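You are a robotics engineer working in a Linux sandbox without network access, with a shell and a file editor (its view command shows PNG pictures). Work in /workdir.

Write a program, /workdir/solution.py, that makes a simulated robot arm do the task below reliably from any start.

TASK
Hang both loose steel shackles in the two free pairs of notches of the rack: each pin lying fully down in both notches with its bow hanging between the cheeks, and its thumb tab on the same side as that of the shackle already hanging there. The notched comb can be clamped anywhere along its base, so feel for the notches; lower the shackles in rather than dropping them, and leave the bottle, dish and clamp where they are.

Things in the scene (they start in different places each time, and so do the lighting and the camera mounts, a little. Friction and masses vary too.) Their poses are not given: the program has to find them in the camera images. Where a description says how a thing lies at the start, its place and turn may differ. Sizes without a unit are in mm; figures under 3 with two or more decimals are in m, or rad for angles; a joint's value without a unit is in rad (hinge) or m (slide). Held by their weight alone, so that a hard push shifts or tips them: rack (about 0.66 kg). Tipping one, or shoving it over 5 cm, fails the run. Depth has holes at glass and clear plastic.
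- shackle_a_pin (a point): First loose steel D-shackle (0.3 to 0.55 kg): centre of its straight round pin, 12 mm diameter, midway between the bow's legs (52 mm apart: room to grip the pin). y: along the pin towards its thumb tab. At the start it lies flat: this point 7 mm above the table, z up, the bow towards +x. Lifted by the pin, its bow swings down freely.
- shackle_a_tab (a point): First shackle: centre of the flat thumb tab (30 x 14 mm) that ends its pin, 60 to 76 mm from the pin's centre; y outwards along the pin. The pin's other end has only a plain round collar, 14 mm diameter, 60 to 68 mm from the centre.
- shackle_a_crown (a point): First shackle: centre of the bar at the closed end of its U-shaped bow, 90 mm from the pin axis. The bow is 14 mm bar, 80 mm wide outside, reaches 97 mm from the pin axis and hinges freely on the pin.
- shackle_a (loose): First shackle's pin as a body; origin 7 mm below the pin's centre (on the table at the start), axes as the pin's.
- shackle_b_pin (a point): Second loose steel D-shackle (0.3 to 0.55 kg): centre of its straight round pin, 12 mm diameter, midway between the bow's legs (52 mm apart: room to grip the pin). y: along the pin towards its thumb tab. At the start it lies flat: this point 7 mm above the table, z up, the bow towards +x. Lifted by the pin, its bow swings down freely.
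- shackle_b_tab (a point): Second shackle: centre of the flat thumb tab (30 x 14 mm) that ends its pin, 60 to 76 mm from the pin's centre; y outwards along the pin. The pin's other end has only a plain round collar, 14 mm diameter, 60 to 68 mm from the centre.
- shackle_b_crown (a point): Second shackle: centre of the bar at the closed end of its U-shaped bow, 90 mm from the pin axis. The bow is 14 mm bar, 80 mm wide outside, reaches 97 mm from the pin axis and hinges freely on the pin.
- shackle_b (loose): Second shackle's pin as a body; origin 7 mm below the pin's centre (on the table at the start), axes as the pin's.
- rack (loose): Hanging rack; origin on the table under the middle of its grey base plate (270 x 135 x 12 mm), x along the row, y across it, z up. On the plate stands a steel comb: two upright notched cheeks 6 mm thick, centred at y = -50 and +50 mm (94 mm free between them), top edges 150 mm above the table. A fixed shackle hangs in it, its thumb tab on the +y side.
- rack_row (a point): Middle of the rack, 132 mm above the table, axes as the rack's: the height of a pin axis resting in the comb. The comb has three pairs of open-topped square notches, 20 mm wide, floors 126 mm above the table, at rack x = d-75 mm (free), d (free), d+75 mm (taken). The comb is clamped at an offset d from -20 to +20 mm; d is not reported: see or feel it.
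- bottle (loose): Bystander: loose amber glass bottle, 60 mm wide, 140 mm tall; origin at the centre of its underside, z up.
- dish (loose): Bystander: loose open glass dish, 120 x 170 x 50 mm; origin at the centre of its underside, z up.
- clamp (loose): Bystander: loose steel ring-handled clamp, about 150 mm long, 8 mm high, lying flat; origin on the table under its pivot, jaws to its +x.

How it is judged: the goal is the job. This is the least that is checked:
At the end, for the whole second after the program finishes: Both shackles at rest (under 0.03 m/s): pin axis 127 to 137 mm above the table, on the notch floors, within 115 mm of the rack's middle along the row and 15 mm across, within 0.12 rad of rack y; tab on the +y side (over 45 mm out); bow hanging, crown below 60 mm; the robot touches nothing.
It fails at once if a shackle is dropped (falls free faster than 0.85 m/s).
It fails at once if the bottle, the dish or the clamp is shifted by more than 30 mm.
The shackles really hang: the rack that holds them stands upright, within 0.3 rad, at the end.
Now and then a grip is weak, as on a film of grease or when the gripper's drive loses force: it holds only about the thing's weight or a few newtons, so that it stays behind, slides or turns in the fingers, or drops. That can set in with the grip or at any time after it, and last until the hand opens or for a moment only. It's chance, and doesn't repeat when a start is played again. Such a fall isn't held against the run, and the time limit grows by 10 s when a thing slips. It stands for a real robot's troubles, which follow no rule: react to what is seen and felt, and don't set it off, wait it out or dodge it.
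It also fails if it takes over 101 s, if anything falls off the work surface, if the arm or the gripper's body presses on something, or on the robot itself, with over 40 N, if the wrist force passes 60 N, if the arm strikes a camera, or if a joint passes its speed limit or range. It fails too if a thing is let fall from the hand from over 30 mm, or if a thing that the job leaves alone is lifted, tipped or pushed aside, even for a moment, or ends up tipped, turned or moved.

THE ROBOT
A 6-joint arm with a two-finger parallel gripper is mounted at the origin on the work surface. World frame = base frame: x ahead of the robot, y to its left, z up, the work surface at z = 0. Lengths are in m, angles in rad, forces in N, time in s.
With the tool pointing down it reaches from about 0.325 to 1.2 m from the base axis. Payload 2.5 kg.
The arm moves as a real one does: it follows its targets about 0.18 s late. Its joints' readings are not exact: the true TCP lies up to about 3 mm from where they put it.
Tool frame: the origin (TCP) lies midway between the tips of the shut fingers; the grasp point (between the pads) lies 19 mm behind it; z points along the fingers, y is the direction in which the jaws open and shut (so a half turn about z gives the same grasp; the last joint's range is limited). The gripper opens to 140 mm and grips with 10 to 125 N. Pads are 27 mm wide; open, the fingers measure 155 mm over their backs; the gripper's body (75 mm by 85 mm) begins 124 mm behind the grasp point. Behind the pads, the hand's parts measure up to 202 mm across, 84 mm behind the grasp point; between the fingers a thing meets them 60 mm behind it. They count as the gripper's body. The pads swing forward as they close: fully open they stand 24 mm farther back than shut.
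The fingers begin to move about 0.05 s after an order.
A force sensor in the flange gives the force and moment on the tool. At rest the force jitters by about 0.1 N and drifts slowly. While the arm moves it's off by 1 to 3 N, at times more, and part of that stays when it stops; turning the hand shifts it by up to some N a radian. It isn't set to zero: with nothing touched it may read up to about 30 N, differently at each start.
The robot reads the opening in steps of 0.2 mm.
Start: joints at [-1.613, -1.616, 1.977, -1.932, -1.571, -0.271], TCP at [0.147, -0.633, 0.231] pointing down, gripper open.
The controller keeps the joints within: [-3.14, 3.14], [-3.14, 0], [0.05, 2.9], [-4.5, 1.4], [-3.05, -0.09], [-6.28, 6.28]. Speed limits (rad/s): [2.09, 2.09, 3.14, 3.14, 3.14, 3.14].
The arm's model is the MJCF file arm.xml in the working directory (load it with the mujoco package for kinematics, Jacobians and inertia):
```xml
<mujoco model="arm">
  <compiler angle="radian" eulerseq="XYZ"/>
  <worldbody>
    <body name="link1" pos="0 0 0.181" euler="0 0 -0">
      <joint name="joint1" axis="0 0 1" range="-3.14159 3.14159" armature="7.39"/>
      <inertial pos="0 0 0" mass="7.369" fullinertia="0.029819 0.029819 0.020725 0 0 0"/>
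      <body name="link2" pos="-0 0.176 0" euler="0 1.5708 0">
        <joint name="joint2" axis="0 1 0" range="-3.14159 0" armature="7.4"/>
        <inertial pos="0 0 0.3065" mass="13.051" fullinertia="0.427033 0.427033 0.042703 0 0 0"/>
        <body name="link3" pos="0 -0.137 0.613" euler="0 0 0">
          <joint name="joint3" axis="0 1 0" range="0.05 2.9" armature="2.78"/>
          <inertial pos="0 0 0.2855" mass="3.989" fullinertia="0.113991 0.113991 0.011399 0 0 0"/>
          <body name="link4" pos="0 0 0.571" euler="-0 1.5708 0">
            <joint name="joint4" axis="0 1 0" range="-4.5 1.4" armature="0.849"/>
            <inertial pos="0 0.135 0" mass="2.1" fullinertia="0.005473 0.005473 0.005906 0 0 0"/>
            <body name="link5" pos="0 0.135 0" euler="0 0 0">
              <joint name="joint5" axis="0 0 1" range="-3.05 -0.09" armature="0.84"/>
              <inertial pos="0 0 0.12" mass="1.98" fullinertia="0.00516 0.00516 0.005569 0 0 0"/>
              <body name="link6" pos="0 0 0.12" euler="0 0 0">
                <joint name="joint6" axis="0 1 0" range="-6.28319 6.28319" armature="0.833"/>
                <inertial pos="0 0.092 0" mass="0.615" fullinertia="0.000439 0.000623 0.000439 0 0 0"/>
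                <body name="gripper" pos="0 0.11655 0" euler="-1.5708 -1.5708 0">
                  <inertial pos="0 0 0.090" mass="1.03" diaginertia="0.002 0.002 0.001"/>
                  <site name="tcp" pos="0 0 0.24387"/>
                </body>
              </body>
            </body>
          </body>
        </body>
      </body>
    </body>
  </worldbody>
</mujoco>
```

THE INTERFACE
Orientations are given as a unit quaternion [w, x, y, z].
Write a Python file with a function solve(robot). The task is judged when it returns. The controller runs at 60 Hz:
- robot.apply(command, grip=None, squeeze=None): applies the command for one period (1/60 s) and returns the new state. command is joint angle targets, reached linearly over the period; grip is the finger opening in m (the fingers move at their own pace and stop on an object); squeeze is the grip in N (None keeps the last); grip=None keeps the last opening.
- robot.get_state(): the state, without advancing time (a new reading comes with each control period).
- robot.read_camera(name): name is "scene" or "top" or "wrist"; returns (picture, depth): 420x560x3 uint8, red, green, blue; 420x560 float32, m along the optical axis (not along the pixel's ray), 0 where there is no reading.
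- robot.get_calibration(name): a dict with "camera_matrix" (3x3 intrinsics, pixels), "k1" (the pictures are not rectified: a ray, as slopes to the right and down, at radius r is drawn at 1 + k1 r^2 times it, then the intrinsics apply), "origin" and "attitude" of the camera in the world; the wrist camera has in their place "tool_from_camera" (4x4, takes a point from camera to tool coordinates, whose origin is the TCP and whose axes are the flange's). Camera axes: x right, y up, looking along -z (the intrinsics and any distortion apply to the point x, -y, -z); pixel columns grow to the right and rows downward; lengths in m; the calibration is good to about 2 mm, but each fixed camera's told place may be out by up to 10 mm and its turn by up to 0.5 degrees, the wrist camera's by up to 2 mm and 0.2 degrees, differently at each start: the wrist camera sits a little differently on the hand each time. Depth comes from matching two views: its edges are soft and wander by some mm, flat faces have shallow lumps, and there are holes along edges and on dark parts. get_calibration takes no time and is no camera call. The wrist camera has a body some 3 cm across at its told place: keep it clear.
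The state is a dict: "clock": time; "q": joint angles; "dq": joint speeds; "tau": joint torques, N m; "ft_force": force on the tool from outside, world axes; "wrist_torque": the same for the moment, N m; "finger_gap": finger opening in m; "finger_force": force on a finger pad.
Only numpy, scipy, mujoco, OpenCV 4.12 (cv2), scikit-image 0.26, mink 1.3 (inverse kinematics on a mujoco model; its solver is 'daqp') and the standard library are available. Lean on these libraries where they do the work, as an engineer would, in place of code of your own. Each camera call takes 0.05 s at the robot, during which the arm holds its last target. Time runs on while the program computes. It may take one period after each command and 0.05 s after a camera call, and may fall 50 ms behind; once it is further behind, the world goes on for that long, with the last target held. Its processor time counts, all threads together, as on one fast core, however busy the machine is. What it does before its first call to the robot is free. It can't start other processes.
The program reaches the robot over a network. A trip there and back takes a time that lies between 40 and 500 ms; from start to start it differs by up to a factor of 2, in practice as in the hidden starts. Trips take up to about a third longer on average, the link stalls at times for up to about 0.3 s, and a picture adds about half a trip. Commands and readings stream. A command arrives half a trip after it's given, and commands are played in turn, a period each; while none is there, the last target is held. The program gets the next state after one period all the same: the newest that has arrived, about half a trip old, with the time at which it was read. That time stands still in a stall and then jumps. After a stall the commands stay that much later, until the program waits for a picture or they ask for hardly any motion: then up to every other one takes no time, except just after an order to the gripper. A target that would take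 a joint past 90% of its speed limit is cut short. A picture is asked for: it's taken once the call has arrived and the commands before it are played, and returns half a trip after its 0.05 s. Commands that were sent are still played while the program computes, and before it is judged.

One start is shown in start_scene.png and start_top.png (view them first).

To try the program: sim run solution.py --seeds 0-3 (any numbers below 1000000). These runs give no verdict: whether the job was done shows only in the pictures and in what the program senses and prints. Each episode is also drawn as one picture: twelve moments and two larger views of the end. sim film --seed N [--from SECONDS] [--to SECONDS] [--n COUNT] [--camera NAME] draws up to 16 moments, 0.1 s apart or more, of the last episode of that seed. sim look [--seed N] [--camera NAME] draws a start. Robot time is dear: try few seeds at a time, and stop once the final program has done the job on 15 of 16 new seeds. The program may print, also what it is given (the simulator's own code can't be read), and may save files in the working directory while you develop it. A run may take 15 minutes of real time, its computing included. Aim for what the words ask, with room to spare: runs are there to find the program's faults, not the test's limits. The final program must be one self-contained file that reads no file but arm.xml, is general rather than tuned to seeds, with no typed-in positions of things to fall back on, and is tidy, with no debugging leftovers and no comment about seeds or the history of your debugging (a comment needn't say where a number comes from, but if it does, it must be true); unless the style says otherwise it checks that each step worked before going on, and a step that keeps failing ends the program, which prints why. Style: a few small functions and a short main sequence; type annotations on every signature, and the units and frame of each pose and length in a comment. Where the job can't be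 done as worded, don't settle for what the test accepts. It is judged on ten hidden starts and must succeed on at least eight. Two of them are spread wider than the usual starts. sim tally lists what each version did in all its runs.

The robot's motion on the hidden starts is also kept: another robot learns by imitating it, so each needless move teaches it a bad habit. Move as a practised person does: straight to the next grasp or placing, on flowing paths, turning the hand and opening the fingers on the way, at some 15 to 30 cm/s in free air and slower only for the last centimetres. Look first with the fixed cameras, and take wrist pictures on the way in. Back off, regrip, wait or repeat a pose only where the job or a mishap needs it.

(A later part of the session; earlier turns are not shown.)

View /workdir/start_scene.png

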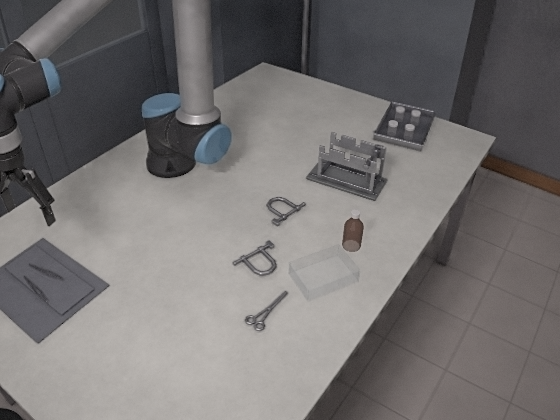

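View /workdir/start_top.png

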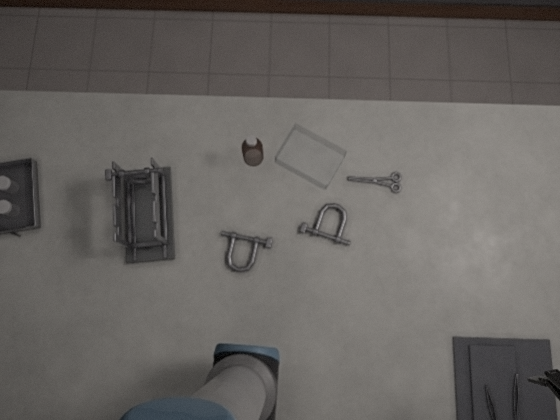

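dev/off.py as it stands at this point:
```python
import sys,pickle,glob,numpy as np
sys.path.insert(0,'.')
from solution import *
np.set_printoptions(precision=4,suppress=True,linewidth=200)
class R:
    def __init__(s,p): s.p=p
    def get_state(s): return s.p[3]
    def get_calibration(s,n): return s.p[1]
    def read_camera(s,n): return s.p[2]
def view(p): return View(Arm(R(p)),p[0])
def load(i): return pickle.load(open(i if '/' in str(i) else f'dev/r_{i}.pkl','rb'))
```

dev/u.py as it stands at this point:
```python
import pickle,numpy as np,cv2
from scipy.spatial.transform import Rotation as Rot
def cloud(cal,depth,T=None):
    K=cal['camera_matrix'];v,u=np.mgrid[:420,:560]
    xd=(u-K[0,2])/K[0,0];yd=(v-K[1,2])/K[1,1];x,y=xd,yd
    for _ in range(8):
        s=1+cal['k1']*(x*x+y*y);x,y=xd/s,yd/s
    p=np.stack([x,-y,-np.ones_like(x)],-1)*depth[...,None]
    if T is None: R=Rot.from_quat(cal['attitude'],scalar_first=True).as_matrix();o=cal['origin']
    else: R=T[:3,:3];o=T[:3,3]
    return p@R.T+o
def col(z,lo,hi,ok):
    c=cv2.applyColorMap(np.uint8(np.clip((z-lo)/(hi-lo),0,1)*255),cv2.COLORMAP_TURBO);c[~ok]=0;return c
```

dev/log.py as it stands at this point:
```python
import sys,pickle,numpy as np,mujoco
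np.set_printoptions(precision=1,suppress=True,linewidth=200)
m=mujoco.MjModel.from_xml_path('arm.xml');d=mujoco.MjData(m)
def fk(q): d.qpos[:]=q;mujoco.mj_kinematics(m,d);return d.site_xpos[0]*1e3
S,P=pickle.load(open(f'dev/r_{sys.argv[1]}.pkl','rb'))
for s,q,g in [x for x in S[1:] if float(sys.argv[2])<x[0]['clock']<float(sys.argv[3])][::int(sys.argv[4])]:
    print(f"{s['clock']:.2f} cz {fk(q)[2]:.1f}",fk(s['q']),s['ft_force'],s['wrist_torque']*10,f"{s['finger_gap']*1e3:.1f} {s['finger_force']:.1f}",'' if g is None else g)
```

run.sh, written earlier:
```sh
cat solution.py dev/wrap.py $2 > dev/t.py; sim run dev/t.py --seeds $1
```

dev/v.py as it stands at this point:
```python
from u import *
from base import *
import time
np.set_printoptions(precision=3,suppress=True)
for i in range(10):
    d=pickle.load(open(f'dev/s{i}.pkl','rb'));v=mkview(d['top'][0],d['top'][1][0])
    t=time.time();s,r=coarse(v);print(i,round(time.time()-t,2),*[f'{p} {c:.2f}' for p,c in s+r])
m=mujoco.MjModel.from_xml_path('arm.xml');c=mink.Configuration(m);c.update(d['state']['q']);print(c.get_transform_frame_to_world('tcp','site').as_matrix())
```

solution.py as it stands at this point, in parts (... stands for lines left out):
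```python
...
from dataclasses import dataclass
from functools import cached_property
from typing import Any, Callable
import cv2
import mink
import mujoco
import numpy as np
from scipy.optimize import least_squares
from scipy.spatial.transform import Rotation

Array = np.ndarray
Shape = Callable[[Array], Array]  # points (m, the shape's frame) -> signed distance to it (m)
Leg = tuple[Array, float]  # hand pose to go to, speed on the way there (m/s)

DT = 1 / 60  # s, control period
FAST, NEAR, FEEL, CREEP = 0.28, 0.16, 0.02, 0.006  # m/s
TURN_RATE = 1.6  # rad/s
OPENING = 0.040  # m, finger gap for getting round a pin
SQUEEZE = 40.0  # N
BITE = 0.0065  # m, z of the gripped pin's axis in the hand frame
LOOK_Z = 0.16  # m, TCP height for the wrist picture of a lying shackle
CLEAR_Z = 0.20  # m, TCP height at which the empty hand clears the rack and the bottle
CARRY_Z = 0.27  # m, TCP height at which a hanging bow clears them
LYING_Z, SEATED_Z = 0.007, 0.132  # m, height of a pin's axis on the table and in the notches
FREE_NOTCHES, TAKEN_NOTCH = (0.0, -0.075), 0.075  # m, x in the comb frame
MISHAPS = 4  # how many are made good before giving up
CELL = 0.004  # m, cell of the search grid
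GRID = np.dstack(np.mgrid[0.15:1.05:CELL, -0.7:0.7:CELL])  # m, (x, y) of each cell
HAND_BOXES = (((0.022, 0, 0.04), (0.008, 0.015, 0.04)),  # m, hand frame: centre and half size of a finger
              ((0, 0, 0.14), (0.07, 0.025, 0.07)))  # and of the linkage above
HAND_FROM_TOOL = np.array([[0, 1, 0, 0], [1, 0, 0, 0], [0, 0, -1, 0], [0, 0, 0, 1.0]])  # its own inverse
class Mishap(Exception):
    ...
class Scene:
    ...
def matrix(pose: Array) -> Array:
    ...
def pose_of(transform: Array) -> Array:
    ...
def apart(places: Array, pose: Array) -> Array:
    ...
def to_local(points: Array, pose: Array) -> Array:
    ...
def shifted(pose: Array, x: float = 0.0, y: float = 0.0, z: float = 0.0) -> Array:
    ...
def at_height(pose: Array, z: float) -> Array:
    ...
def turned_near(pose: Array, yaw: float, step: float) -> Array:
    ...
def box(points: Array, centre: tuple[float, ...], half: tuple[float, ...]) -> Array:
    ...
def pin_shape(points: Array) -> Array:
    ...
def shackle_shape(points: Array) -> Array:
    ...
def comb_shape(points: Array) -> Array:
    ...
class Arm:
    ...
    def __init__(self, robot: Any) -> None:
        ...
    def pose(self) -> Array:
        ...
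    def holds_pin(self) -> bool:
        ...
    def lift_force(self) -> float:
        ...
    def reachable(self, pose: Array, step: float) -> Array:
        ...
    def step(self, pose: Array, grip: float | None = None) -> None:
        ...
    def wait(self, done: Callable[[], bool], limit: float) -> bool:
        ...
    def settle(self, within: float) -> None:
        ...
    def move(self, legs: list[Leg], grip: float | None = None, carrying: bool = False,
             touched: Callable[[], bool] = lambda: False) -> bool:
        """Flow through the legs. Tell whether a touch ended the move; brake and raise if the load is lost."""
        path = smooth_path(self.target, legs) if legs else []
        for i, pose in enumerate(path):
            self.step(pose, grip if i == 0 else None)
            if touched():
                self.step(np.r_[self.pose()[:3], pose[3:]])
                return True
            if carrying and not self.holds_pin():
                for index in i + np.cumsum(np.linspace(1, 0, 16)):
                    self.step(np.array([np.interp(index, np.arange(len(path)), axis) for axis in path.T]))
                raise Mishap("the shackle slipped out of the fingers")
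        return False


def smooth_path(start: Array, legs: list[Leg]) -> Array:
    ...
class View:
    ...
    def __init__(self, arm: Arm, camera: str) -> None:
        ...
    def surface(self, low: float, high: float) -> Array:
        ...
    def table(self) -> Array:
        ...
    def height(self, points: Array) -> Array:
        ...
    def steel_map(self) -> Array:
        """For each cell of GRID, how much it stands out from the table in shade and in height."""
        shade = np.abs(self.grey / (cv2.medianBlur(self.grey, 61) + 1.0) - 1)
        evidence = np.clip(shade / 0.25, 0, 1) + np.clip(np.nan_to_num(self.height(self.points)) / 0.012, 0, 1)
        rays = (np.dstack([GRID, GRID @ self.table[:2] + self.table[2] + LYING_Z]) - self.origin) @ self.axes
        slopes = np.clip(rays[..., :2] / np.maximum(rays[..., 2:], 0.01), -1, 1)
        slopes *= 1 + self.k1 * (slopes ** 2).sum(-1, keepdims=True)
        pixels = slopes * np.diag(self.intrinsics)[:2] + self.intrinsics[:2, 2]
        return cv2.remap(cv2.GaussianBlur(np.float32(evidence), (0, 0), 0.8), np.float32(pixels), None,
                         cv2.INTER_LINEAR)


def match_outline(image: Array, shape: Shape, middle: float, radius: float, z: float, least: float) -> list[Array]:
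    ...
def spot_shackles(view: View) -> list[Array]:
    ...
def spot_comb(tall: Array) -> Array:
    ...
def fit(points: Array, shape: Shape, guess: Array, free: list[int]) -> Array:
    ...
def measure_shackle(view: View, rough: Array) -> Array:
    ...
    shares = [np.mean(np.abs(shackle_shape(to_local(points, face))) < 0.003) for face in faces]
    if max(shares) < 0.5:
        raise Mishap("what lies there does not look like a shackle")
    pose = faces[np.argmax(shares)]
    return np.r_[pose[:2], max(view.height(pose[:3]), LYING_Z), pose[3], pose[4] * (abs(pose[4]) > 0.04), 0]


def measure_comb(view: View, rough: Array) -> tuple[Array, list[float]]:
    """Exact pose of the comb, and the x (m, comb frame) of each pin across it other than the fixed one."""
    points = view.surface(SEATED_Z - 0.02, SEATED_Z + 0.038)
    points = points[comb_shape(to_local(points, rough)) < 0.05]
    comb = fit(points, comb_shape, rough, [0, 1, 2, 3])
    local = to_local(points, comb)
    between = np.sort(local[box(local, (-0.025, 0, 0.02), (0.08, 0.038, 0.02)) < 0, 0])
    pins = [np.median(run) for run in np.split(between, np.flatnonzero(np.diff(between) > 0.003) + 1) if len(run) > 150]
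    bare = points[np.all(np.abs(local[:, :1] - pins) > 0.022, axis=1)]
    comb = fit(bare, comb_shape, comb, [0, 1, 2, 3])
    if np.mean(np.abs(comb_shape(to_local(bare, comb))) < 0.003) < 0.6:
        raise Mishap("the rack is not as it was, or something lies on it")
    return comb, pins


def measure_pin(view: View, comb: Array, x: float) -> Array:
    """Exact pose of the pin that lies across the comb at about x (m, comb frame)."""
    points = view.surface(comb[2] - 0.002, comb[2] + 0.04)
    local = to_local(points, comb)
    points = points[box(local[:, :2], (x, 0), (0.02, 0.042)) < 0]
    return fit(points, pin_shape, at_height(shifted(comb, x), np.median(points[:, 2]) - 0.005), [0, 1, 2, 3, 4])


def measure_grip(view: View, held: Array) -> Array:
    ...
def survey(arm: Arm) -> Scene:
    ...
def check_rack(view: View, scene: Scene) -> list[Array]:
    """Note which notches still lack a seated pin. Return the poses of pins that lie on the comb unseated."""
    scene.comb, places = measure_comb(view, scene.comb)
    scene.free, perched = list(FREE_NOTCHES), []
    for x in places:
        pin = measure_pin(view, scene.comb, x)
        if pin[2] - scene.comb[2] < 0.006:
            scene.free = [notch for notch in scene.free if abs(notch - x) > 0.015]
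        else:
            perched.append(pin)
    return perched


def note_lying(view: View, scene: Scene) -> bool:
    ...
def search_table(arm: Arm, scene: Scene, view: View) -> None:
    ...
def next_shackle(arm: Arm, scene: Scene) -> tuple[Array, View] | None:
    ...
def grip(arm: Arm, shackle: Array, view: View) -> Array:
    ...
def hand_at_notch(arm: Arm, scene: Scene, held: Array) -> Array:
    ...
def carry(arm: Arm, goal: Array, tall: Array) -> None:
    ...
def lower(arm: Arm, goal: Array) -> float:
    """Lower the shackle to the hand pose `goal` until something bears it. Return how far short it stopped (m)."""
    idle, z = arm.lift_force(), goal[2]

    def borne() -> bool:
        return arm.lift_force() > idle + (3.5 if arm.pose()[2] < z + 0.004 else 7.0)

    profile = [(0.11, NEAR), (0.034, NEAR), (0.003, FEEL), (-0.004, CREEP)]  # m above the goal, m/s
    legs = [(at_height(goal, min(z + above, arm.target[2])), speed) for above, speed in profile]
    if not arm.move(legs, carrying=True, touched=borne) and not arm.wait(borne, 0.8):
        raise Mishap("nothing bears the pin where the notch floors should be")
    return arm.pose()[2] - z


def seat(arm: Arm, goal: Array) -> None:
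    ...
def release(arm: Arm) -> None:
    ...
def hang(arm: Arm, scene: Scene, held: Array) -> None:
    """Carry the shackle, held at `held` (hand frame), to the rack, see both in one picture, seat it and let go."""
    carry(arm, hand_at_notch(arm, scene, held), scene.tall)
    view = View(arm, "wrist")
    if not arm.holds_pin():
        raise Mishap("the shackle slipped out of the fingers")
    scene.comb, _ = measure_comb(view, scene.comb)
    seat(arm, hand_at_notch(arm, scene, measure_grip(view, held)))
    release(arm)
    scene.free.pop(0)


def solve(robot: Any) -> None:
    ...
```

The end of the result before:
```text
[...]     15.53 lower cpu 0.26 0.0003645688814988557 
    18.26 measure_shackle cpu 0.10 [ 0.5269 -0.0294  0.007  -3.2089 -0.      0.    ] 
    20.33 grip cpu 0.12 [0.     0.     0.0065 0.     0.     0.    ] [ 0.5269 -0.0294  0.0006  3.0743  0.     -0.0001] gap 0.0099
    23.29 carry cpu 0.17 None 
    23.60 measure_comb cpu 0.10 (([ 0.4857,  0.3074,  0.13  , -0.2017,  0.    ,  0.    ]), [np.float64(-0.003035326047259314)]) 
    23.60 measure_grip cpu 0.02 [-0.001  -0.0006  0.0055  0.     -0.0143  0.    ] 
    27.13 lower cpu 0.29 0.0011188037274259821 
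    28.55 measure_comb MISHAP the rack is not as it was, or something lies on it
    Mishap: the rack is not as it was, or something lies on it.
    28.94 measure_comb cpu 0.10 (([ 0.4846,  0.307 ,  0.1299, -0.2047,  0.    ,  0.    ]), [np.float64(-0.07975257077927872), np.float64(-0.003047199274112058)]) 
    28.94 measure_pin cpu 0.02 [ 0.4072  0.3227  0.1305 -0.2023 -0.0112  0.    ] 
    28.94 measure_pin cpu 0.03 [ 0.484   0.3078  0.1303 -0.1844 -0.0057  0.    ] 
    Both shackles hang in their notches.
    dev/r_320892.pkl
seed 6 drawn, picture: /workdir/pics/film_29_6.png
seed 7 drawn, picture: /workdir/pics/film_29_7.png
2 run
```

```bash
cd /workdir; cat > dev/t2.py <<'E'
from off import *
from u import col
S,P=load(332993);v=view(P[5]);c=np.r_[.5634,.2193,.1328,-.098,0,0]
p=v.surface(.112,.17);L=to_local(p,c);print(len(L),np.mean(abs(comb_shape(L))<.003),fit(p[comb_shape(L)<.05],comb_shape,c,[0,1,2,3]))
im=np.zeros((840,1200,3),np.uint8);im[(420-L[:,1]*4000).astype(int).clip(0,839),(600+L[:,0]*4000).astype(int).clip(0,1199)]=col(L[:,2:],-.02,.04,L[:,2:]>-9)[:,0]
cv2.imwrite('dev/a.png',np.hstack([im,np.vstack([P[5][2][0],col(np.nan_to_num(v.points[...,2]),.08,.2,v.depth>0)])]))
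E
python dev/t2.py; python dev/log.py 320892 12.2 13 3
```

View /workdir/dev/a.png

```text
16583 0.5053367906892601 [ 0.5586  0.2228  0.1447 -0.1295  0.      0.    ]
12.22 cz 146.3 [476.8 309.5 153.9] [ 3.8 -9.7 -2.9] [-2.7 -0.6 -0.2] 8.8 40.7 
12.27 cz 145.3 [476.1 309.6 153.4] [ 3.3 -9.4 -3.5] [-2.7 -0.2 -0.3] 8.8 40.7 
12.31 cz 144.3 [475.6 309.7 152.9] [ 3.1 -9.3 -3.4] [-2.8 -0.4 -0.4] 8.8 40.7 
12.37 cz 143.3 [475.1 309.8 151.9] [ 2.5 -9.3 -3.1] [-2.6 -0.3 -0.1] 8.8 40.7 
12.42 cz 142.3 [474.8 309.9 151.1] [ 3.  -9.5 -3.1] [-2.7 -0.2 -0.4] 8.8 40.7 
12.44 cz 141.3 [474.7 309.9 150.6] [ 2.2 -9.5 -3.4] [-2.6 -0.3 -0.3] 8.8 40.7 
12.52 cz 140.3 [474.7 310.  149.4] [ -0.8 -10.7  11.4] [-7.8 11.  -0.4] 8.8 42.0 
12.57 cz 149.4 [475.2 310.1 149.1] [ -2.5 -11.6  21.1] [-11.   18.1  -0.3] 8.8 42.9 
12.62 cz 149.5 [475.8 310.3 148.8] [ -4.6 -12.6  30.8] [-14.6  25.6  -0.3] 8.8 43.8 
12.64 cz 149.9 [476.  310.3 148.7] [ -5.7 -12.6  36.2] [-16.2  29.6  -0.2] 8.8 44.2 
12.71 cz 150.7 [476.7 310.5 148.3] [ -9.5 -14.   50.6] [-21.3  40.5  -0.2] 8.8 45.5 
12.74 cz 151.8 [477.1 310.6 148.1] [ -9.9 -14.8  56.7] [-23.4  44.5  -0. ] 8.8 46.1 
12.81 cz 152.9 [478.  310.8 147.7] [  3.  -13.8  39.3] [-21.3  -2.6   2. ] 8.8 44.2 
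12.86 cz 154.0 [478.6 311.  146.9] [  7.9 -10.6  52. ] [ -5.4 -25.5   0.7] 8.8 46.3 
12.92 cz 154.7 [478.6 310.9 147.6] [11.9 -7.3 20.3] [  3.7 -35.7   1.5] 8.8 43.0 
12.97 cz 155.0 [477.4 310.6 148.3] [ 8.5 -7.9 10.8] [  2.2 -22.1   1.1] 8.8 42.1
```

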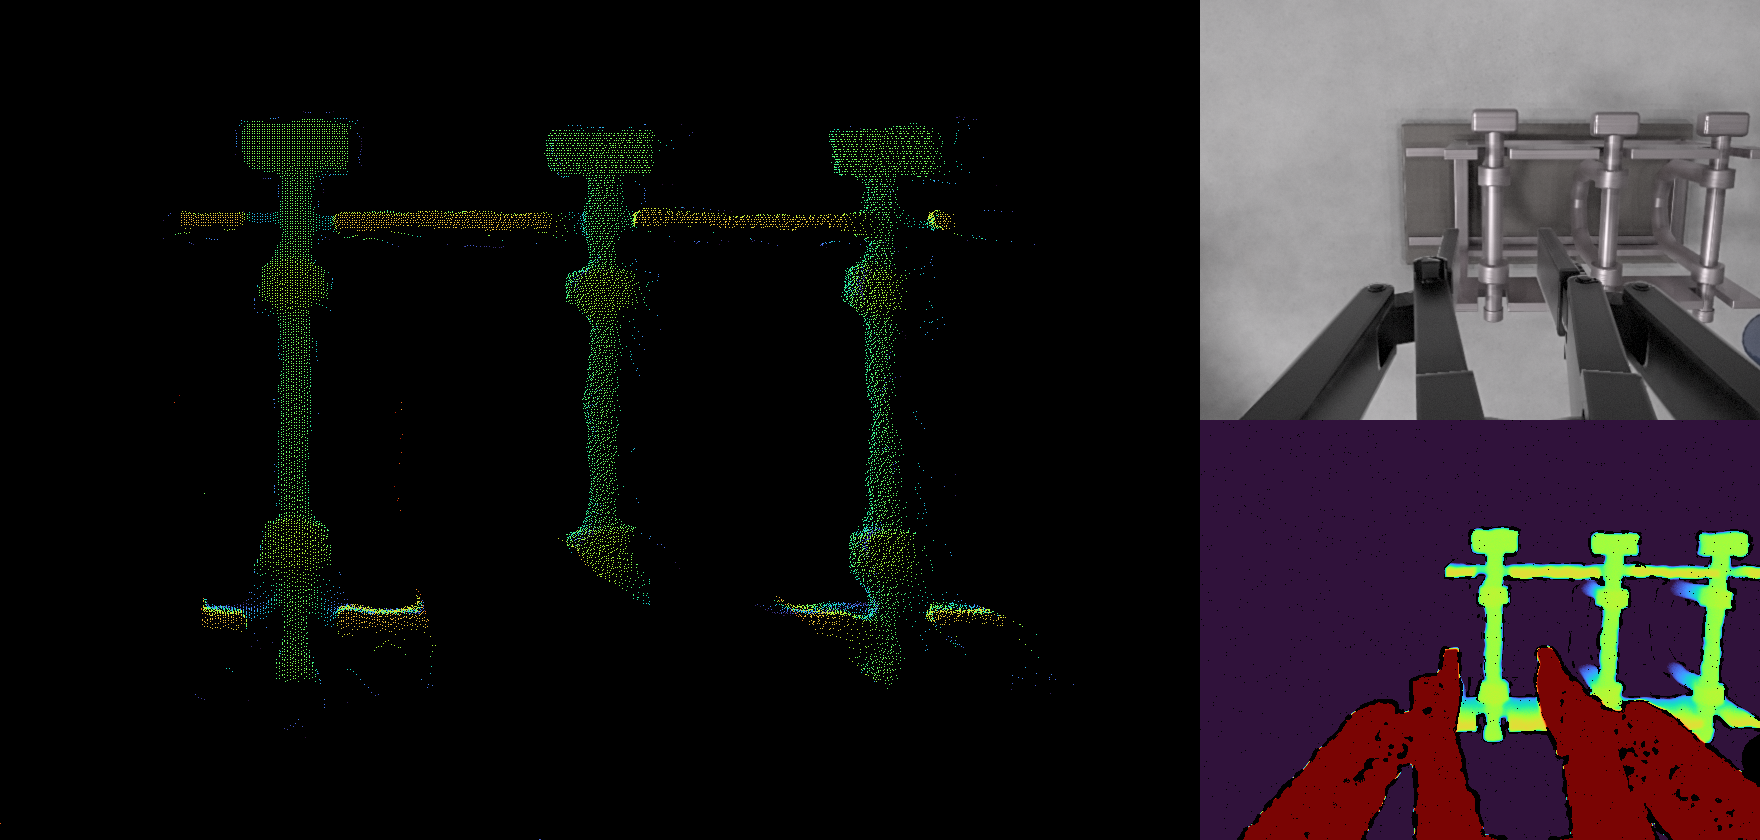

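```bash
cd /workdir; python - <<'E'
s=open('solution.py').read()
def rep(a,b):
    global s
    assert s.count(a)==1,a
    s=s.replace(a,b)
a=s.index("def measure_comb");b=s.index("def measure_pin")
s=s[:a]+'''def loose_pins(view: View, comb: Array) -> list[float]:
    """The x (m, comb frame) of each pin that spans the cheeks, other than the fixed one."""
    local = to_local(view.surface(comb[2], comb[2] + 0.038), comb)
    xs = np.sort(local[box(local[:, :2], (0, 0), (0.11, 0.022)) < 0, 0])
    runs = np.split(xs, np.flatnonzero(np.diff(xs) > 0.002) + 1)
    return [np.median(run) for run in runs if len(run) > 120 and abs(np.median(run) - TAKEN_NOTCH) > 0.025]


def measure_comb(view: View, rough: Array) -> Array:
    """Exact pose of the comb that stands near `rough`."""
    points = view.surface(SEATED_Z - 0.02, SEATED_Z + 0.028)
    local = to_local(points, rough)
    bare = np.all(np.abs(local[:, :1] - loose_pins(view, rough)) > 0.022, axis=1)
    points = points[bare & (comb_shape(local) < 0.04)]
    comb = fit(points, comb_shape, rough, [0, 1, 2, 3])
    if np.mean(np.abs(comb_shape(to_local(points, comb))) < 0.003) < 0.6:
        raise Mishap("the rack is not as it was, or something lies on it")
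    return comb


'''+s[b:]
rep("    scene.comb, places = measure_comb(view, scene.comb)","    scene.comb = measure_comb(view, scene.comb)")
rep("for x in places:","for x in loose_pins(view, scene.comb):")
rep("scene.comb, _ = ","scene.comb = ")
rep("FAST, NEAR, FEEL, CREEP = 0.28, 0.16, 0.02, 0.006  # m/s","FAST, NEAR = 0.28, 0.16  # m/s, in the open and close to things")
rep("""    profile = [(0.11, NEAR), (0.034, NEAR), (0.003, FEEL), (-0.004, CREEP)]  # m above the goal, m/s
""","""    # m above the goal, m/s: slow where the pin may meet the top edges, and where it meets the floors
    profile = [(0.11, NEAR), (0.031, NEAR), (0.021, 0.011), (0.0035, 0.03), (-0.004, 0.006)]
""")
rep("self.step(np.r_[self.pose()[:3], pose[3:]])","self.step(np.r_[self.pose()[:3] + [0, 0, 0.001], pose[3:]])")
open('solution.py','w').write(s)
E
cat > dev/e3.py <<'E'
_seat,_carry=seat,carry
def carry(arm,goal,tall):
    _R.c=getattr(_R,'c',0)+1
    if _R.c==1:
        release(arm);arm.move([(at_height(arm.target,.06),.15)]);arm.step(arm.target,0.);arm.wait(lambda:False,.5);raise Mishap('STAGED left behind')
    if _R.c==2:
        p=arm.target.copy();q=np.r_[.40,-.22,.11,p[3]+.9,0,0];d=1 if _R.id%2 else -1
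        arm.move([(at_height(p,.13),.15),(q,.25),(shifted(q,d*.01,0,-.016),.1),(shifted(q,d*.06,0,-.04),.1),(shifted(q,d*.09,0,-.1),.1)]);arm.settle(.001)
        release(arm);arm.move([(at_height(arm.target,.1),.2),(at_height(arm.target,.27)+[0,.1,0,.5,0,0],.28)]);raise Mishap('STAGED on table')
    _carry(arm,goal,tall)
def seat(arm,goal):
    _R.n=getattr(_R,'n',0)+1
    if _R.n==1+_R.id%2:
        lower(arm,shifted(goal,.02));release(arm);arm.move([(at_height(arm.target,.24),.2)]);raise Mishap('STAGED perched')
    _seat(arm,goal)
E
sh dev/run.sh 7,1,3 dev/e3.py
```

```text
seed 7: stopped at 13.07 s: the force at the wrist passed 60 N (13.07 s, 0.63 s of it while the program computed)
  peaks (forces smoothed over 0.04 s; joint_speed as a share of its limit): {'wrist_N': 61.02, 'joint_speed': 0.32}
  printed:
    0.00 spot_shackles cpu 0.07 [([ 0.491, -0.408,  0.007,  0.   ,  0.   ,  0.   ]), ([ 0.525 , -0.028 ,  0.007 , -3.1416,  0.    ,  0.    ])] 
    0.00 spot_comb cpu 0.18 [ 0.49    0.308   0.132  -0.1309  0.      0.    ] 
    2.77 measure_shackle cpu 0.10 [ 0.4901 -0.4015  0.007   0.0118  0.      0.    ] 
    4.88 grip cpu 0.15 [0.     0.     0.0065 3.1416 0.     0.    ] [ 0.4901 -0.4015  0.0006 -3.1298  0.     -0.    ] gap 0.0088
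    Mishap: STAGED left behind.
    8.05 spot_shackles cpu 0.07 [([ 0.491, -0.404,  0.007,  0.   ,  0.   ,  0.   ])] 
    8.05 measure_shackle cpu 0.10 [ 0.4907 -0.4015  0.007   0.0083  0.      0.    ] 
    10.20 grip cpu 0.16 [0.     0.     0.0065 3.1416 0.     0.    ] [ 0.4906 -0.4015  0.0006 -3.1333 -0.     -0.0001] gap 0.0099
      F 12.9833 [-3.591   4.4272 43.6379]
seed 1: stopped at 12.62 s: the force at the wrist passed 60 N (12.62 s, 0.55 s of it while the program computed)
  peaks (forces smoothed over 0.04 s; joint_speed as a share of its limit): {'wrist_N': 60.01, 'joint_speed': 0.3}
  printed:
    0.00 spot_shackles cpu 0.07 [([ 0.455, -0.404,  0.007,  0.   ,  0.   ,  0.   ]), ([ 0.5047, -0.1006,  0.007 ,  3.0107,  0.    ,  0.    ])] 
    0.00 spot_comb cpu 0.16 [0.626  0.304  0.132  0.2618 0.     0.    ] 
    2.54 measure_shackle cpu 0.10 [ 0.4564 -0.414   0.007   0.016   0.      0.    ] 
    4.65 grip cpu 0.16 [0.     0.     0.0065 3.1416 0.     0.    ] [ 0.4564 -0.414   0.0006 -3.1257 -0.     -0.0001] gap 0.0099
    Mishap: STAGED left behind.
    7.82 spot_shackles cpu 0.07 [([ 0.459, -0.416,  0.007,  0.   ,  0.   ,  0.   ])] 
    7.82 measure_shackle cpu 0.10 [ 0.4583 -0.4141  0.007   0.017   0.      0.    ] 
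    9.96 grip cpu 0.16 [0.     0.     0.0065 3.1416 0.     0.    ] [ 0.4583 -0.4142  0.0007 -3.1247  0.0001  0.0001] gap 0.0088
      F 12.5167 [-3.036   3.6758 43.7047]
seed 3: stopped at 12.91 s: the force at the wrist passed 60 N (12.91 s, 0.82 s of it while the program computed)
  peaks (forces smoothed over 0.04 s; joint_speed as a share of its limit): {'wrist_N': 61.11, 'joint_speed': 0.39}
  printed:
    0.00 spot_shackles cpu 0.08 [([ 0.5327, -0.3634,  0.007 , -3.0107,  0.    ,  0.    ]), ([ 0.5442, -0.0371,  0.007 ,  0.2618,  0.    ,  0.    ])] 
    0.00 spot_comb cpu 0.18 [0.602 0.232 0.132 0.    0.    0.   ] 
    2.80 measure_shackle cpu 0.10 [ 0.5343 -0.3546  0.007  -3.0089 -0.      0.    ] 
    4.73 grip cpu 0.15 [0.     0.     0.0065 0.     0.     0.    ] [ 0.5343 -0.3547  0.0007 -3.009   0.0001  0.    ] gap 0.0088
    Mishap: STAGED left behind.
    7.80 spot_shackles cpu 0.08 [] 
    7.80 spot_shackles cpu 0.08 [([ 0.5482, -0.0371,  0.007 ,  0.2618,  0.    ,  0.    ])] 
    7.80 spot_shackles cpu 0.08 [([ 0.5367, -0.3594,  0.007 , -3.0107,  0.    ,  0.    ]), ([ 0.5442, -0.0291,  0.007 ,  0.2618,  0.    ,  0.    ])] 
    7.80 measure_shackle cpu 0.09 [ 0.5348 -0.3545  0.007  -3.0077 -0.      0.    ] 
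    10.32 grip cpu 0.16 [0.     0.     0.0065 0.     0.     0.    ] [ 0.5348 -0.3546  0.0007 -3.0077  0.     -0.    ] gap 0.0088
      F 12.8333 [-4.1775  1.888  47.1825]
seed 1 drawn, picture: /workdir/pics/film_32_1.png
seed 3 drawn, picture: /workdir/pics/film_32_3.png
seed 7 drawn, picture: /workdir/pics/film_32_7.png
3 run
```

```bash
cd /workdir; python - <<'E'
s=open('solution.py').read()
a="""        evidence = np.clip(shade / 0.25, 0, 1) + np.clip(np.nan_to_num(self.height(self.points)) / 0.012, 0, 1)
"""
assert a in s
s=s.replace(a,"""        height = np.nan_to_num(self.height(self.points))
        evidence = np.clip(shade / 0.25, 0, 1) + np.clip(height / 0.012, 0, 1)
        evidence[cv2.dilate(np.uint8(height > 0.05), np.ones((7, 7), np.uint8)) > 0] = 0.3  # hidden by tall things
""")
open('solution.py','w').write(s)
s=open('dev/e3.py').read()
a=s.index("        arm.move([(at_height(p,.13)");b=s.index("        release(arm);arm.move([(at_height(arm.target,.1),")
s=s[:a]+"        arm.move([(at_height(p,.13),.15),(q,.25),(at_height(q,.093),.05)]);arm.settle(.001)\n"+s[b:].replace("target,.1),","target,.15),")
open('dev/e3.py','w').write(s)
E
cat > dev/t3.py <<'E'
from off import *
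import solution
for f in sorted(glob.glob('dev/old/r_*.pkl')):
    S,P=load(f);o=[]
    for p in P:
        m=view(p).steel_map()
        o.append([len(match_outline(m,shackle_shape,.035,.09,.007,t)) for t in (.5,.56,.62,.7,.78)])
    print(*[''.join(map(str,x)) for x in o])
    for i in (1,3):
        v=view(P[i]);r=min(spot_shackles(v),key=lambda p:apart(p,v.hand));a=measure_shackle(v,r)
        v=view(P[i]);v.points[...,1]*=-1;b=measure_shackle(v,r*[1,-1,1,-1,1,1]+[.01,-.012,0,.1,0,0])
        print('   mirrored err',a[:2]-b[:2]*[1,-1],np.angle(np.exp(1j*(np.pi-a[3]-b[3]))).round(3))
for i in range(10):
    d=pickle.load(open(f'dev/s{i}.pkl','rb'))
    print(*[''.join(str(len(match_outline(view((n,d[n][0],d[n][1][0],d['state'])).steel_map(),shackle_shape,.035,.09,.007,t))) for t in (.5,.56,.62,.7,.78)) for n in('top','scene')])
E
python dev/t3.py; sh dev/run.sh 7,1,3 dev/e3.py
```

```text
32222 11111 10000 11111 10000 00000
   mirrored err [0.     0.0001] 0.003
   mirrored err [-0.0001  0.0002] -0.003
32222 11111 00000 11111 00000 00000
   mirrored err [0.0001 0.0001] 0.002
   mirrored err [ 0.0001 -0.0002] 0.005
22222 11111 10000 11111 00000 00000
   mirrored err [0.0001 0.    ] 0.002
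   mirrored err [-0.     -0.0001] 0.001
32222 21111 20000 11111 00000 00000
   mirrored err [ 0. -0.] 0.001
   mirrored err [ 0.0001 -0.0001] -0.003
32222 11111 20000 11111 00000 00000
   mirrored err [ 0. -0.] 0.001
   mirrored err [0. 0.] 0.0
32222 11111 10000 11111 00000 00000
   mirrored err [ 0.     -0.0002] 0.003
   mirrored err [0.0001 0.0001] 0.003
32222 11111 20000 11111 00000 00000
   mirrored err [-0.  0.] -0.001
   mirrored err [-0.0001  0.    ] 0.003
32222 22222
32222 42222
32222 42222
32222 22222
32222 22222
22222 32222
32222 32221
42222 52222
42222 42222
42222 42222
seed 7: ran (43.23 s, 2.07 s of it while the program computed)
  peaks (forces smoothed over 0.04 s; joint_speed as a share of its limit): {'wrist_N': 23.58, 'joint_speed': 0.62}
  printed:
    0.00 spot_shackles cpu 0.07 [([ 0.491, -0.408,  0.007,  0.   ,  0.   ,  0.   ]), ([ 0.525 , -0.028 ,  0.007 , -3.1416,  0.    ,  0.    ])] 
    0.00 spot_comb cpu 0.16 [ 0.49    0.308   0.132  -0.1309  0.      0.    ] 
    2.74 measure_shackle cpu 0.10 [ 0.4904 -0.4015  0.007   0.0141 -0.      0.    ] 
    4.83 grip cpu 0.16 [0.     0.     0.0065 3.1416 0.     0.    ] [ 0.4904 -0.4016  0.0006 -3.1275  0.0001  0.    ] gap 0.0088
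    Mishap: STAGED left behind.
    7.99 spot_shackles cpu 0.07 [([ 0.487, -0.404,  0.007,  0.   ,  0.   ,  0.   ])] 
    7.99 measure_shackle cpu 0.10 [ 0.4906 -0.4017  0.007   0.012   0.      0.    ] 
    10.14 grip cpu 0.15 [0.     0.     0.0065 3.1416 0.     0.    ] [ 0.4906 -0.4017  0.0006 -3.1296 -0.     -0.0001] gap 0.0099
    Mishap: STAGED on table.
    14.83 spot_shackles cpu 0.08 [([ 0.5247, -0.0286,  0.007 ,  3.0107,  0.    ,  0.    ])] 
    14.83 spot_shackles cpu 0.09 [([ 0.529 , -0.028 ,  0.007 , -3.1416,  0.    ,  0.    ])] 
    14.83 spot_shackles cpu 0.07 [([ 0.5247, -0.0246,  0.007 ,  3.0107,  0.    ,  0.    ])] 
    17.48 measure_shackle cpu 0.09 [ 0.5274 -0.0284  0.007  -3.2133 -0.      0.    ] 
    19.57 grip cpu 0.14 [0.     0.     0.0065 0.     0.     0.    ] [ 0.5274 -0.0285  0.0007  3.0698  0.0001  0.0001] gap 0.0088
    22.57 carry cpu 0.24 None 
    22.89 measure_comb cpu 0.05 [ 0.4902  0.3077  0.13   -0.1882  0.      0.    ] 
    22.89 measure_grip cpu 0.02 [-0.001  -0.0004  0.0056  0.     -0.0171  0.    ] 
    25.07 lower cpu 0.15 0.024931562662038248 
    Mishap: STAGED perched.
    26.45 measure_comb cpu 0.04 [ 0.4901  0.307   0.1304 -0.1935  0.      0.    ] 
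    26.45 measure_pin cpu 0.03 [ 0.511   0.3035  0.1548 -0.1817 -0.0083  0.    ] 
    28.26 grip cpu 0.13 [0.     0.     0.0065 0.     0.     0.    ] [ 0.511   0.3035  0.1484 -0.1817 -0.0083 -0.    ] gap 0.0099
    29.23 carry cpu 0.08 None 
    29.45 measure_comb cpu 0.05 [ 0.4905  0.3077  0.1301 -0.1928  0.      0.    ] 
    29.45 measure_grip cpu 0.02 [-0.0008  0.0003  0.0063  0.     -0.0068  0.    ] 
    32.96 lower cpu 0.30 0.0008594883260457375 
    34.33 measure_comb cpu 0.06 [ 0.4907  0.3071  0.1306 -0.193   0.      0.    ] 
    34.33 measure_pin cpu 0.02 [ 0.4909  0.3077  0.131  -0.1963 -0.0102  0.    ] 
    34.33 spot_shackles cpu 0.07 [] 
    34.33 spot_shackles cpu 0.07 [] 
    34.33 spot_shackles cpu 0.07 [] 
    39.67 spot_shackles cpu 0.07 [] 
    Mishap: a shackle is neither on the table nor across the comb.
    40.00 spot_shackles cpu 0.07 [] 
    40.00 spot_shackles cpu 0.07 [] 
    40.00 spot_shackles cpu 0.07 [] 
    41.43 spot_shackles cpu 0.07 [] 
    Mishap: a shackle is neither on the table nor across the comb.
    Giving up after the mishaps above: the job is not done.
    dev/r_320892.pkl
seed 1: ran (47.81 s, 1.56 s of it while the program computed)
  peaks (forces smoothed over 0.04 s; joint_speed as a share of its limit): {'wrist_N': 21.01, 'joint_speed': 0.64}
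  printed:
    0.00 spot_shackles cpu 0.07 [([ 0.455, -0.404,  0.007,  0.   ,  0.   ,  0.   ]), ([ 0.5047, -0.1006,  0.007 ,  3.0107,  0.    ,  0.    ])] 
    0.00 spot_comb cpu 0.18 [0.626  0.304  0.132  0.2618 0.     0.    ] 
    2.55 measure_shackle cpu 0.10 [ 0.4565 -0.414   0.007   0.0137  0.      0.    ] 
    4.67 grip cpu 0.17 [0.     0.     0.0065 3.1416 0.     0.    ] [ 0.4564 -0.414   0.0006 -3.1279 -0.     -0.0001] gap 0.0099
    Mishap: STAGED left behind.
    7.84 spot_shackles cpu 0.08 [([ 0.459, -0.416,  0.007,  0.   ,  0.   ,  0.   ])] 
    7.84 measure_shackle cpu 0.09 [ 0.4582 -0.4144  0.007   0.0185  0.      0.    ] 
    10.04 grip cpu 0.15 [0.     0.     0.0065 3.1416 0.     0.    ] [ 0.4583 -0.4145  0.0006 -3.1232  0.0001  0.0001] gap 0.0088
    Mishap: STAGED on table.
    14.47 spot_shackles cpu 0.08 [([ 0.5087, -0.1046,  0.007 ,  3.0107,  0.    ,  0.    ]), ([ 0.3247, -0.0882,  0.007 , -0.9163,  0.    ,  0.    ])] 
    16.05 measure_shackle cpu 0.10 [ 0.3228 -0.0883  0.0076  2.2431  0.      0.    ] 
    18.17 grip cpu 0.16 [0.     0.     0.0065 3.1416 0.     0.    ] [ 0.3229 -0.0883  0.0013 -0.8985  0.     -0.0002] gap 0.0099
    21.62 carry cpu 0.29 None 
    21.89 measure_comb cpu 0.06 [0.6252 0.2895 0.1303 0.3148 0.     0.    ] 
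    21.89 measure_grip cpu 0.02 [-0.0016 -0.0003  0.0054  3.1416  0.0042  0.    ] 
    25.52 lower cpu 0.29 0.0002094781929496553 
    28.54 measure_shackle cpu 0.09 [ 0.5097 -0.1082  0.007   3.022  -0.      0.    ] 
    30.66 grip cpu 0.14 [0.     0.     0.0065 6.2832 0.     0.    ] [ 0.5098 -0.1082  0.0006  3.022   0.      0.0001] gap 0.0088
    33.55 carry cpu 0.24 None 
    33.79 measure_comb cpu 0.06 [0.6223 0.2883 0.1298 0.308  0.     0.    ] 
    33.79 measure_grip cpu 0.02 [-0.0017 -0.0002  0.0057  6.2832 -0.0169  0.    ] 
    35.96 lower cpu 0.16 0.02526856679332304 
    Mishap: STAGED perched.
    37.34 measure_comb cpu 0.06 [0.622  0.2879 0.1303 0.3143 0.     0.    ] 
    37.34 measure_pin cpu 0.02 [0.5706 0.2714 0.1551 0.3105 0.0033 0.    ] 
    37.34 measure_pin cpu 0.02 [ 0.6224  0.2874  0.1307  0.306  -0.0007  0.    ] 
    39.43 grip cpu 0.16 [0.     0.     0.0065 6.2832 0.     0.    ] [ 0.5707  0.2714  0.1487  0.3104  0.0032 -0.0002] gap 0.0088
    40.42 carry cpu 0.08 None 
    40.85 measure_comb cpu 0.06 [0.6223 0.2879 0.1299 0.3112 0.     0.    ] 
    40.85 measure_grip cpu 0.02 [-0.0015  0.0004  0.006   6.2832 -0.0114  0.    ] 
    44.45 lower cpu 0.28 0.0009871522776651043 
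    46.01 measure_comb cpu 0.05 [0.6222 0.2886 0.1304 0.3067 0.     0.    ] 
    46.01 measure_pin cpu 0.02 [ 0.5511  0.2642  0.1311  0.3111 -0.0011  0.    ] 
    46.01 measure_pin cpu 0.02 [0.6226 0.2869 0.1308 0.3195 0.0044 0.    ] 
    Both shackles hang in their notches.
    dev/r_337035.pkl
seed 3: ran (48.87 s, 1.75 s of it while the program computed)
  peaks (forces smoothed over 0.04 s; joint_speed as a share of its limit): {'wrist_N': 16.52, 'joint_speed': 0.38}
  printed:
    0.00 spot_shackles cpu 0.07 [([ 0.5327, -0.3634,  0.007 , -3.0107,  0.    ,  0.    ]), ([ 0.5442, -0.0371,  0.007 ,  0.2618,  0.    ,  0.    ])] 
    0.00 spot_comb cpu 0.18 [0.602 0.232 0.132 0.    0.    0.   ] 
    2.76 measure_shackle cpu 0.10 [ 0.5345 -0.3544  0.007  -3.0113 -0.      0.    ] 
    4.68 grip cpu 0.15 [0.     0.     0.0065 0.     0.     0.    ] [ 0.5344 -0.3544  0.0007 -3.0114 -0.     -0.0002] gap 0.0099
    Mishap: STAGED left behind.
    7.77 spot_shackles cpu 0.08 [([ 0.5327, -0.3554,  0.007 , -3.0107,  0.    ,  0.    ])] 
    7.77 measure_shackle cpu 0.11 [ 0.5351 -0.3543  0.007  -3.0034 -0.      0.    ] 
    9.78 grip cpu 0.14 [0.     0.     0.0065 0.     0.     0.    ] [ 0.535  -0.3543  0.0007 -3.0035  0.     -0.    ] gap 0.0088
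    Mishap: STAGED on table.
    14.08 spot_shackles cpu 0.07 [([ 0.4867, -0.3407,  0.007 ,  2.3562,  0.    ,  0.    ]), ([ 0.5442, -0.0251,  0.007 ,  0.2618,  0.    ,  0.    ])] 
    16.12 measure_shackle cpu 0.11 [ 0.4862 -0.3399  0.0076  5.4754  0.      0.    ] 
    18.06 grip cpu 0.15 [0.     0.     0.0065 6.2832 0.     0.    ] [ 0.4863 -0.3399  0.0013 -0.8078  0.      0.    ] gap 0.0097
    18.86 carry MISHAP the shackle slipped out of the fingers
    Mishap: the shackle slipped out of the fingers.
    20.23 spot_shackles cpu 0.06 [([ 0.4867, -0.3407,  0.007 ,  2.3562,  0.    ,  0.    ])] 
    20.23 measure_shackle cpu 0.09 [ 0.4854 -0.3391  0.0077  5.4752  0.      0.    ] 
    22.18 grip cpu 0.14 [0.     0.     0.0065 6.2832 0.     0.    ] [ 0.4854 -0.3392  0.0014 -0.808  -0.     -0.0001] gap 0.0099
    25.54 carry cpu 0.26 None 
    25.74 measure_comb cpu 0.07 [0.597  0.2388 0.1319 0.0535 0.     0.    ] 
    25.74 measure_grip cpu 0.03 [-0.0005 -0.0012  0.0065  6.2832  0.0078  0.    ] 
    27.88 lower cpu 0.19 0.023941364759607286 
    Mishap: STAGED perched.
    29.15 measure_comb cpu 0.05 [0.5969 0.2378 0.1327 0.0521 0.     0.    ] 
    29.15 measure_pin cpu 0.02 [ 0.6171  0.2402  0.1569  0.0645 -0.0108  0.    ] 
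    30.82 grip cpu 0.12 [0.     0.     0.0065 0.     0.     0.    ] [ 0.6172  0.2401  0.1506  0.0645 -0.0108 -0.0001] gap 0.0086
    31.80 carry cpu 0.08 None 
    32.00 measure_comb cpu 0.05 [0.5965 0.238  0.1322 0.0521 0.     0.    ] 
    32.00 measure_grip cpu 0.03 [-0.0005  0.      0.0053  0.      0.0031  0.    ] 
    35.51 lower cpu 0.31 -2.6255782452855314e-05 
    37.98 measure_shackle cpu 0.09 [ 0.5432 -0.0265  0.007   0.247  -0.      0.    ] 
    39.91 grip cpu 0.13 [0.     0.     0.0065 0.     0.     0.    ] [ 0.5433 -0.0265  0.0008  0.247  -0.     -0.0002] gap 0.0099
    42.28 carry cpu 0.19 None 
    42.50 measure_comb cpu 0.05 [0.5963 0.2386 0.1315 0.0517 0.     0.    ] 
    42.50 measure_grip cpu 0.02 [-0.0001 -0.      0.0067  0.     -0.0093  0.    ] 
    45.88 lower cpu 0.29 0.0009122312072063904 
    47.16 measure_comb cpu 0.05 [0.5968 0.2375 0.1318 0.0509 0.     0.    ] 
    47.16 measure_pin cpu 0.02 [ 0.5211  0.2343  0.1327  0.0546 -0.0068  0.    ] 
    47.16 measure_pin cpu 0.03 [0.5963 0.238  0.1321 0.0437 0.0004 0.    ] 
    Both shackles hang in their notches.
    dev/r_366800.pkl
seed 1 drawn, picture: /workdir/pics/film_35_1.png
seed 3 drawn, picture: /workdir/pics/film_35_3.png
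seed 7 drawn, picture: /workdir/pics/film_35_7.png
3 run
```

View /workdir/pics/film_35_7.png

```bash
cd /workdir; sim film --seed 7 --from 12.6 --to 15 --n 12; python dev/log.py 366800 18.0 18.9 2
```

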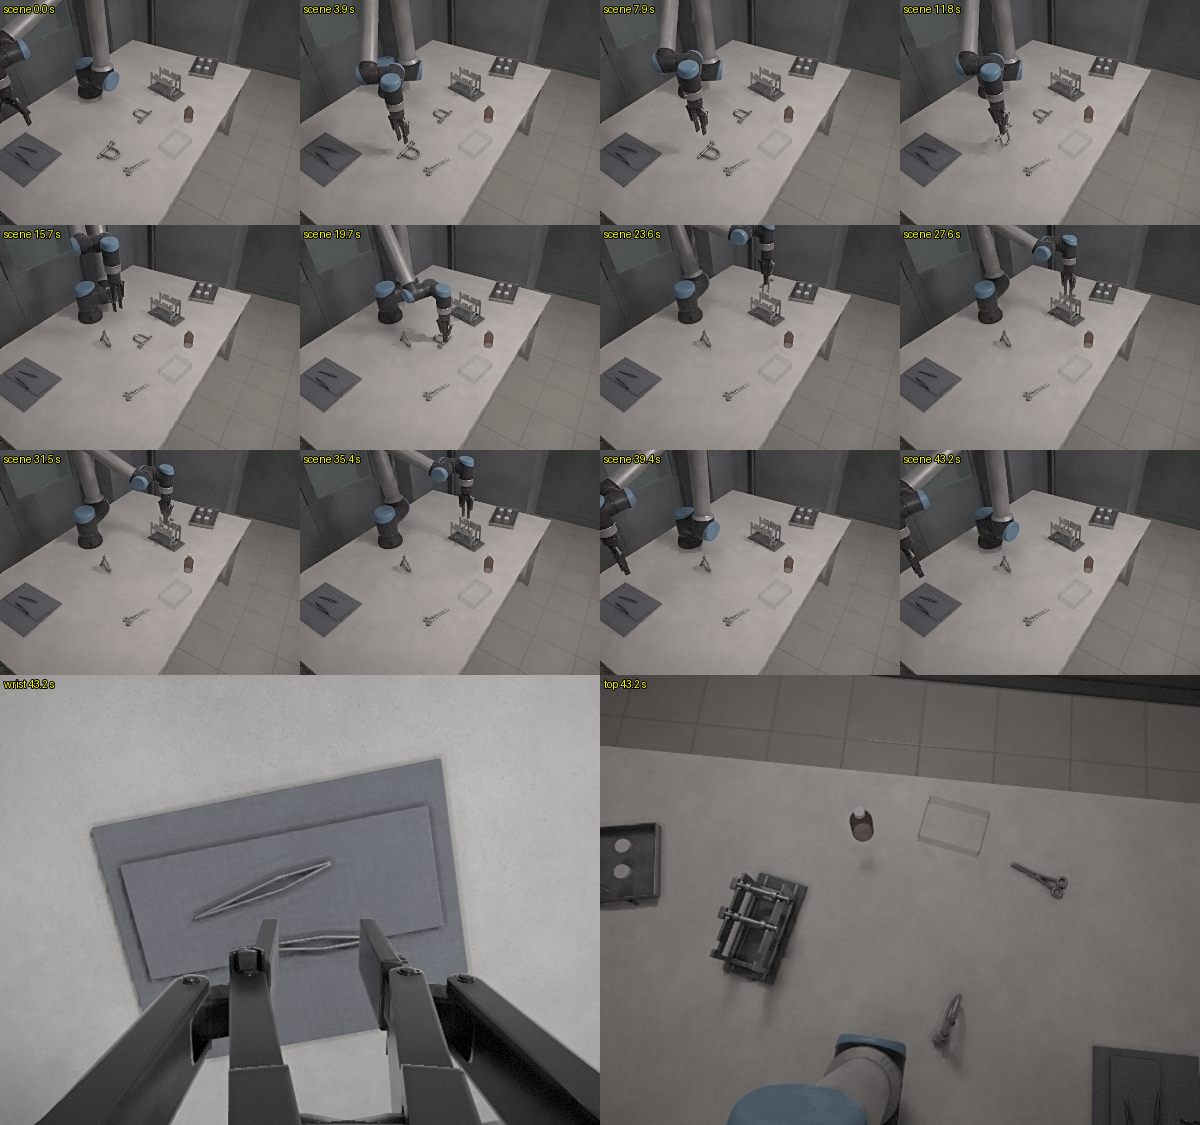

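```text
picture: /workdir/pics/part_0_7.png
18.01 cz 1.1 [ 486.2 -339.8    1.4] [ 2.6 -0.6  0.2] [-0.1 -0.2 -0.1] 21.8 0.0 
18.04 cz 1.1 [ 486.2 -339.8    1.3] [ 2.5 -0.8  0.3] [-0.1 -0.3 -0.1] 13.6 0.0 
18.07 cz 1.1 [ 486.3 -339.9    1.3] [ 0.9 -0.1 10.9] [ 2.5  4.3 -0.6] 8.8 42.3 
18.09 cz 1.1 [ 486.4 -340.1    1.4] [1.8 0.4 5.5] [ 3.3  2.4 -0.1] 8.8 41.3 
18.14 cz 1.2 [ 486.4 -340.1    1.4] [1.6 0.2 5.8] [ 4.2  3.9 -0.1] 8.8 41.4 
18.18 cz 1.5 [ 486.4 -340.1    1.4] [1.4 1.  6.4] [ 4.7  4.3 -0.1] 8.8 41.4 
18.21 cz 2.2 [ 486.4 -340.1    1.4] [1.3 1.1 6.8] [ 5.   4.6 -0.1] 8.8 41.5 
18.24 cz 3.5 [ 486.4 -340.1    1.4] [2.8 0.1 3.8] [ 1.8 -0.4 -0.3] 8.8 41.3 
18.27 cz 5.4 [ 486.4 -340.1    1.4] [ 2.2 -0.1  4.5] [ 1.9  0.7 -0.4] 8.8 41.3 
18.30 cz 8.1 [ 486.4 -340.1    1.4] [ 3.  -0.2  0.1] [-0.1 -0.7 -0.6] 9.7 31.8 
18.32 cz 11.5 [ 486.4 -340.     1.3] [ 3.2 -0.7 -0.1] [-1.2 -1.9 -0.3] 10.7 15.3 
18.37 cz 15.6 [ 486.2 -339.9    1.5] [ 2.8 -0.8 -0.7] [-1.4 -2.  -0.2] 11.1 9.7 
18.41 cz 20.2 [ 486.2 -339.8    2. ] [ 2.8 -1.2 -0.7] [-1.7 -1.9 -0.2] 11.3 8.6 
18.43 cz 25.2 [ 486.2 -339.8    2.5] [ 3.  -0.9 -0.9] [-1.8 -1.9 -0.3] 11.3 8.4 
18.47 cz 30.4 [ 486.1 -339.8    3.7] [ 2.7 -0.8 -1.6] [-1.7 -1.9 -0.1] 11.3 8.2 
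18.49 cz 35.8 [ 486.1 -339.7    4.9] [ 3.4 -1.2 -1. ] [-1.8 -2.  -0.2] 11.3 8.1 
18.53 cz 41.1 [ 486.1 -339.7    7.6] [ 3.5 -0.4  0.7] [-0.2 -0.3 -0.2] 11.3 3.8 
18.57 cz 46.4 [ 486.1 -339.8   10.3] [2.8 0.  1.7] [ 0.9  0.8 -0. ] 8.4 1.7 
18.60 cz 51.8 [ 486.2 -339.8   13.5] [ 3.1  0.1 -0.8] [-0.1 -0.5 -0.1] 1.2 0.0 
18.63 cz 56.6 [ 486.2 -339.8   17.1] [ 2.5 -0.7 -0.4] [-0.1 -0.2 -0.1] 0.2 0.0 
18.68 cz 60.6 [ 486.2 -339.8   22.3] [ 2.  -0.1 -0.9] [-0.1 -0.3 -0.1] 0.0 0.0 
18.70 cz 64.0 [ 486.2 -339.8   25.7] [ 1.4  0.8 -1.6] [-0.1 -0.  -0.1] 0.0 0.0 
18.73 cz 66.7 [ 486.2 -339.9   30.4] [ 3.2  0.  -1.2] [-0.1 -0.3 -0.2] 0.0 0.0 
18.77 cz 68.6 [ 486.3 -339.9   36.6] [ 2.3 -1.  -0.6] [-0.2 -0.3 -0.2] 0.0 0.0 
18.81 cz 69.9 [ 486.3 -340.    41.6] [ 2.  -0.5 -0.6] [-0.1 -0.3 -0.1] 0.0 0.0 
18.84 cz 70.4 [ 486.4 -340.1   46.4] [ 1.3 -0.6  0.4] [-0.1 -0.3 -0.1] 0.0 0.0 
18.88 cz 70.4 [ 486.4 -340.1   51. ] [2.2 0.1 0.3] [-0.2 -0.3 -0. ] 0.0 0.0 0.04
```

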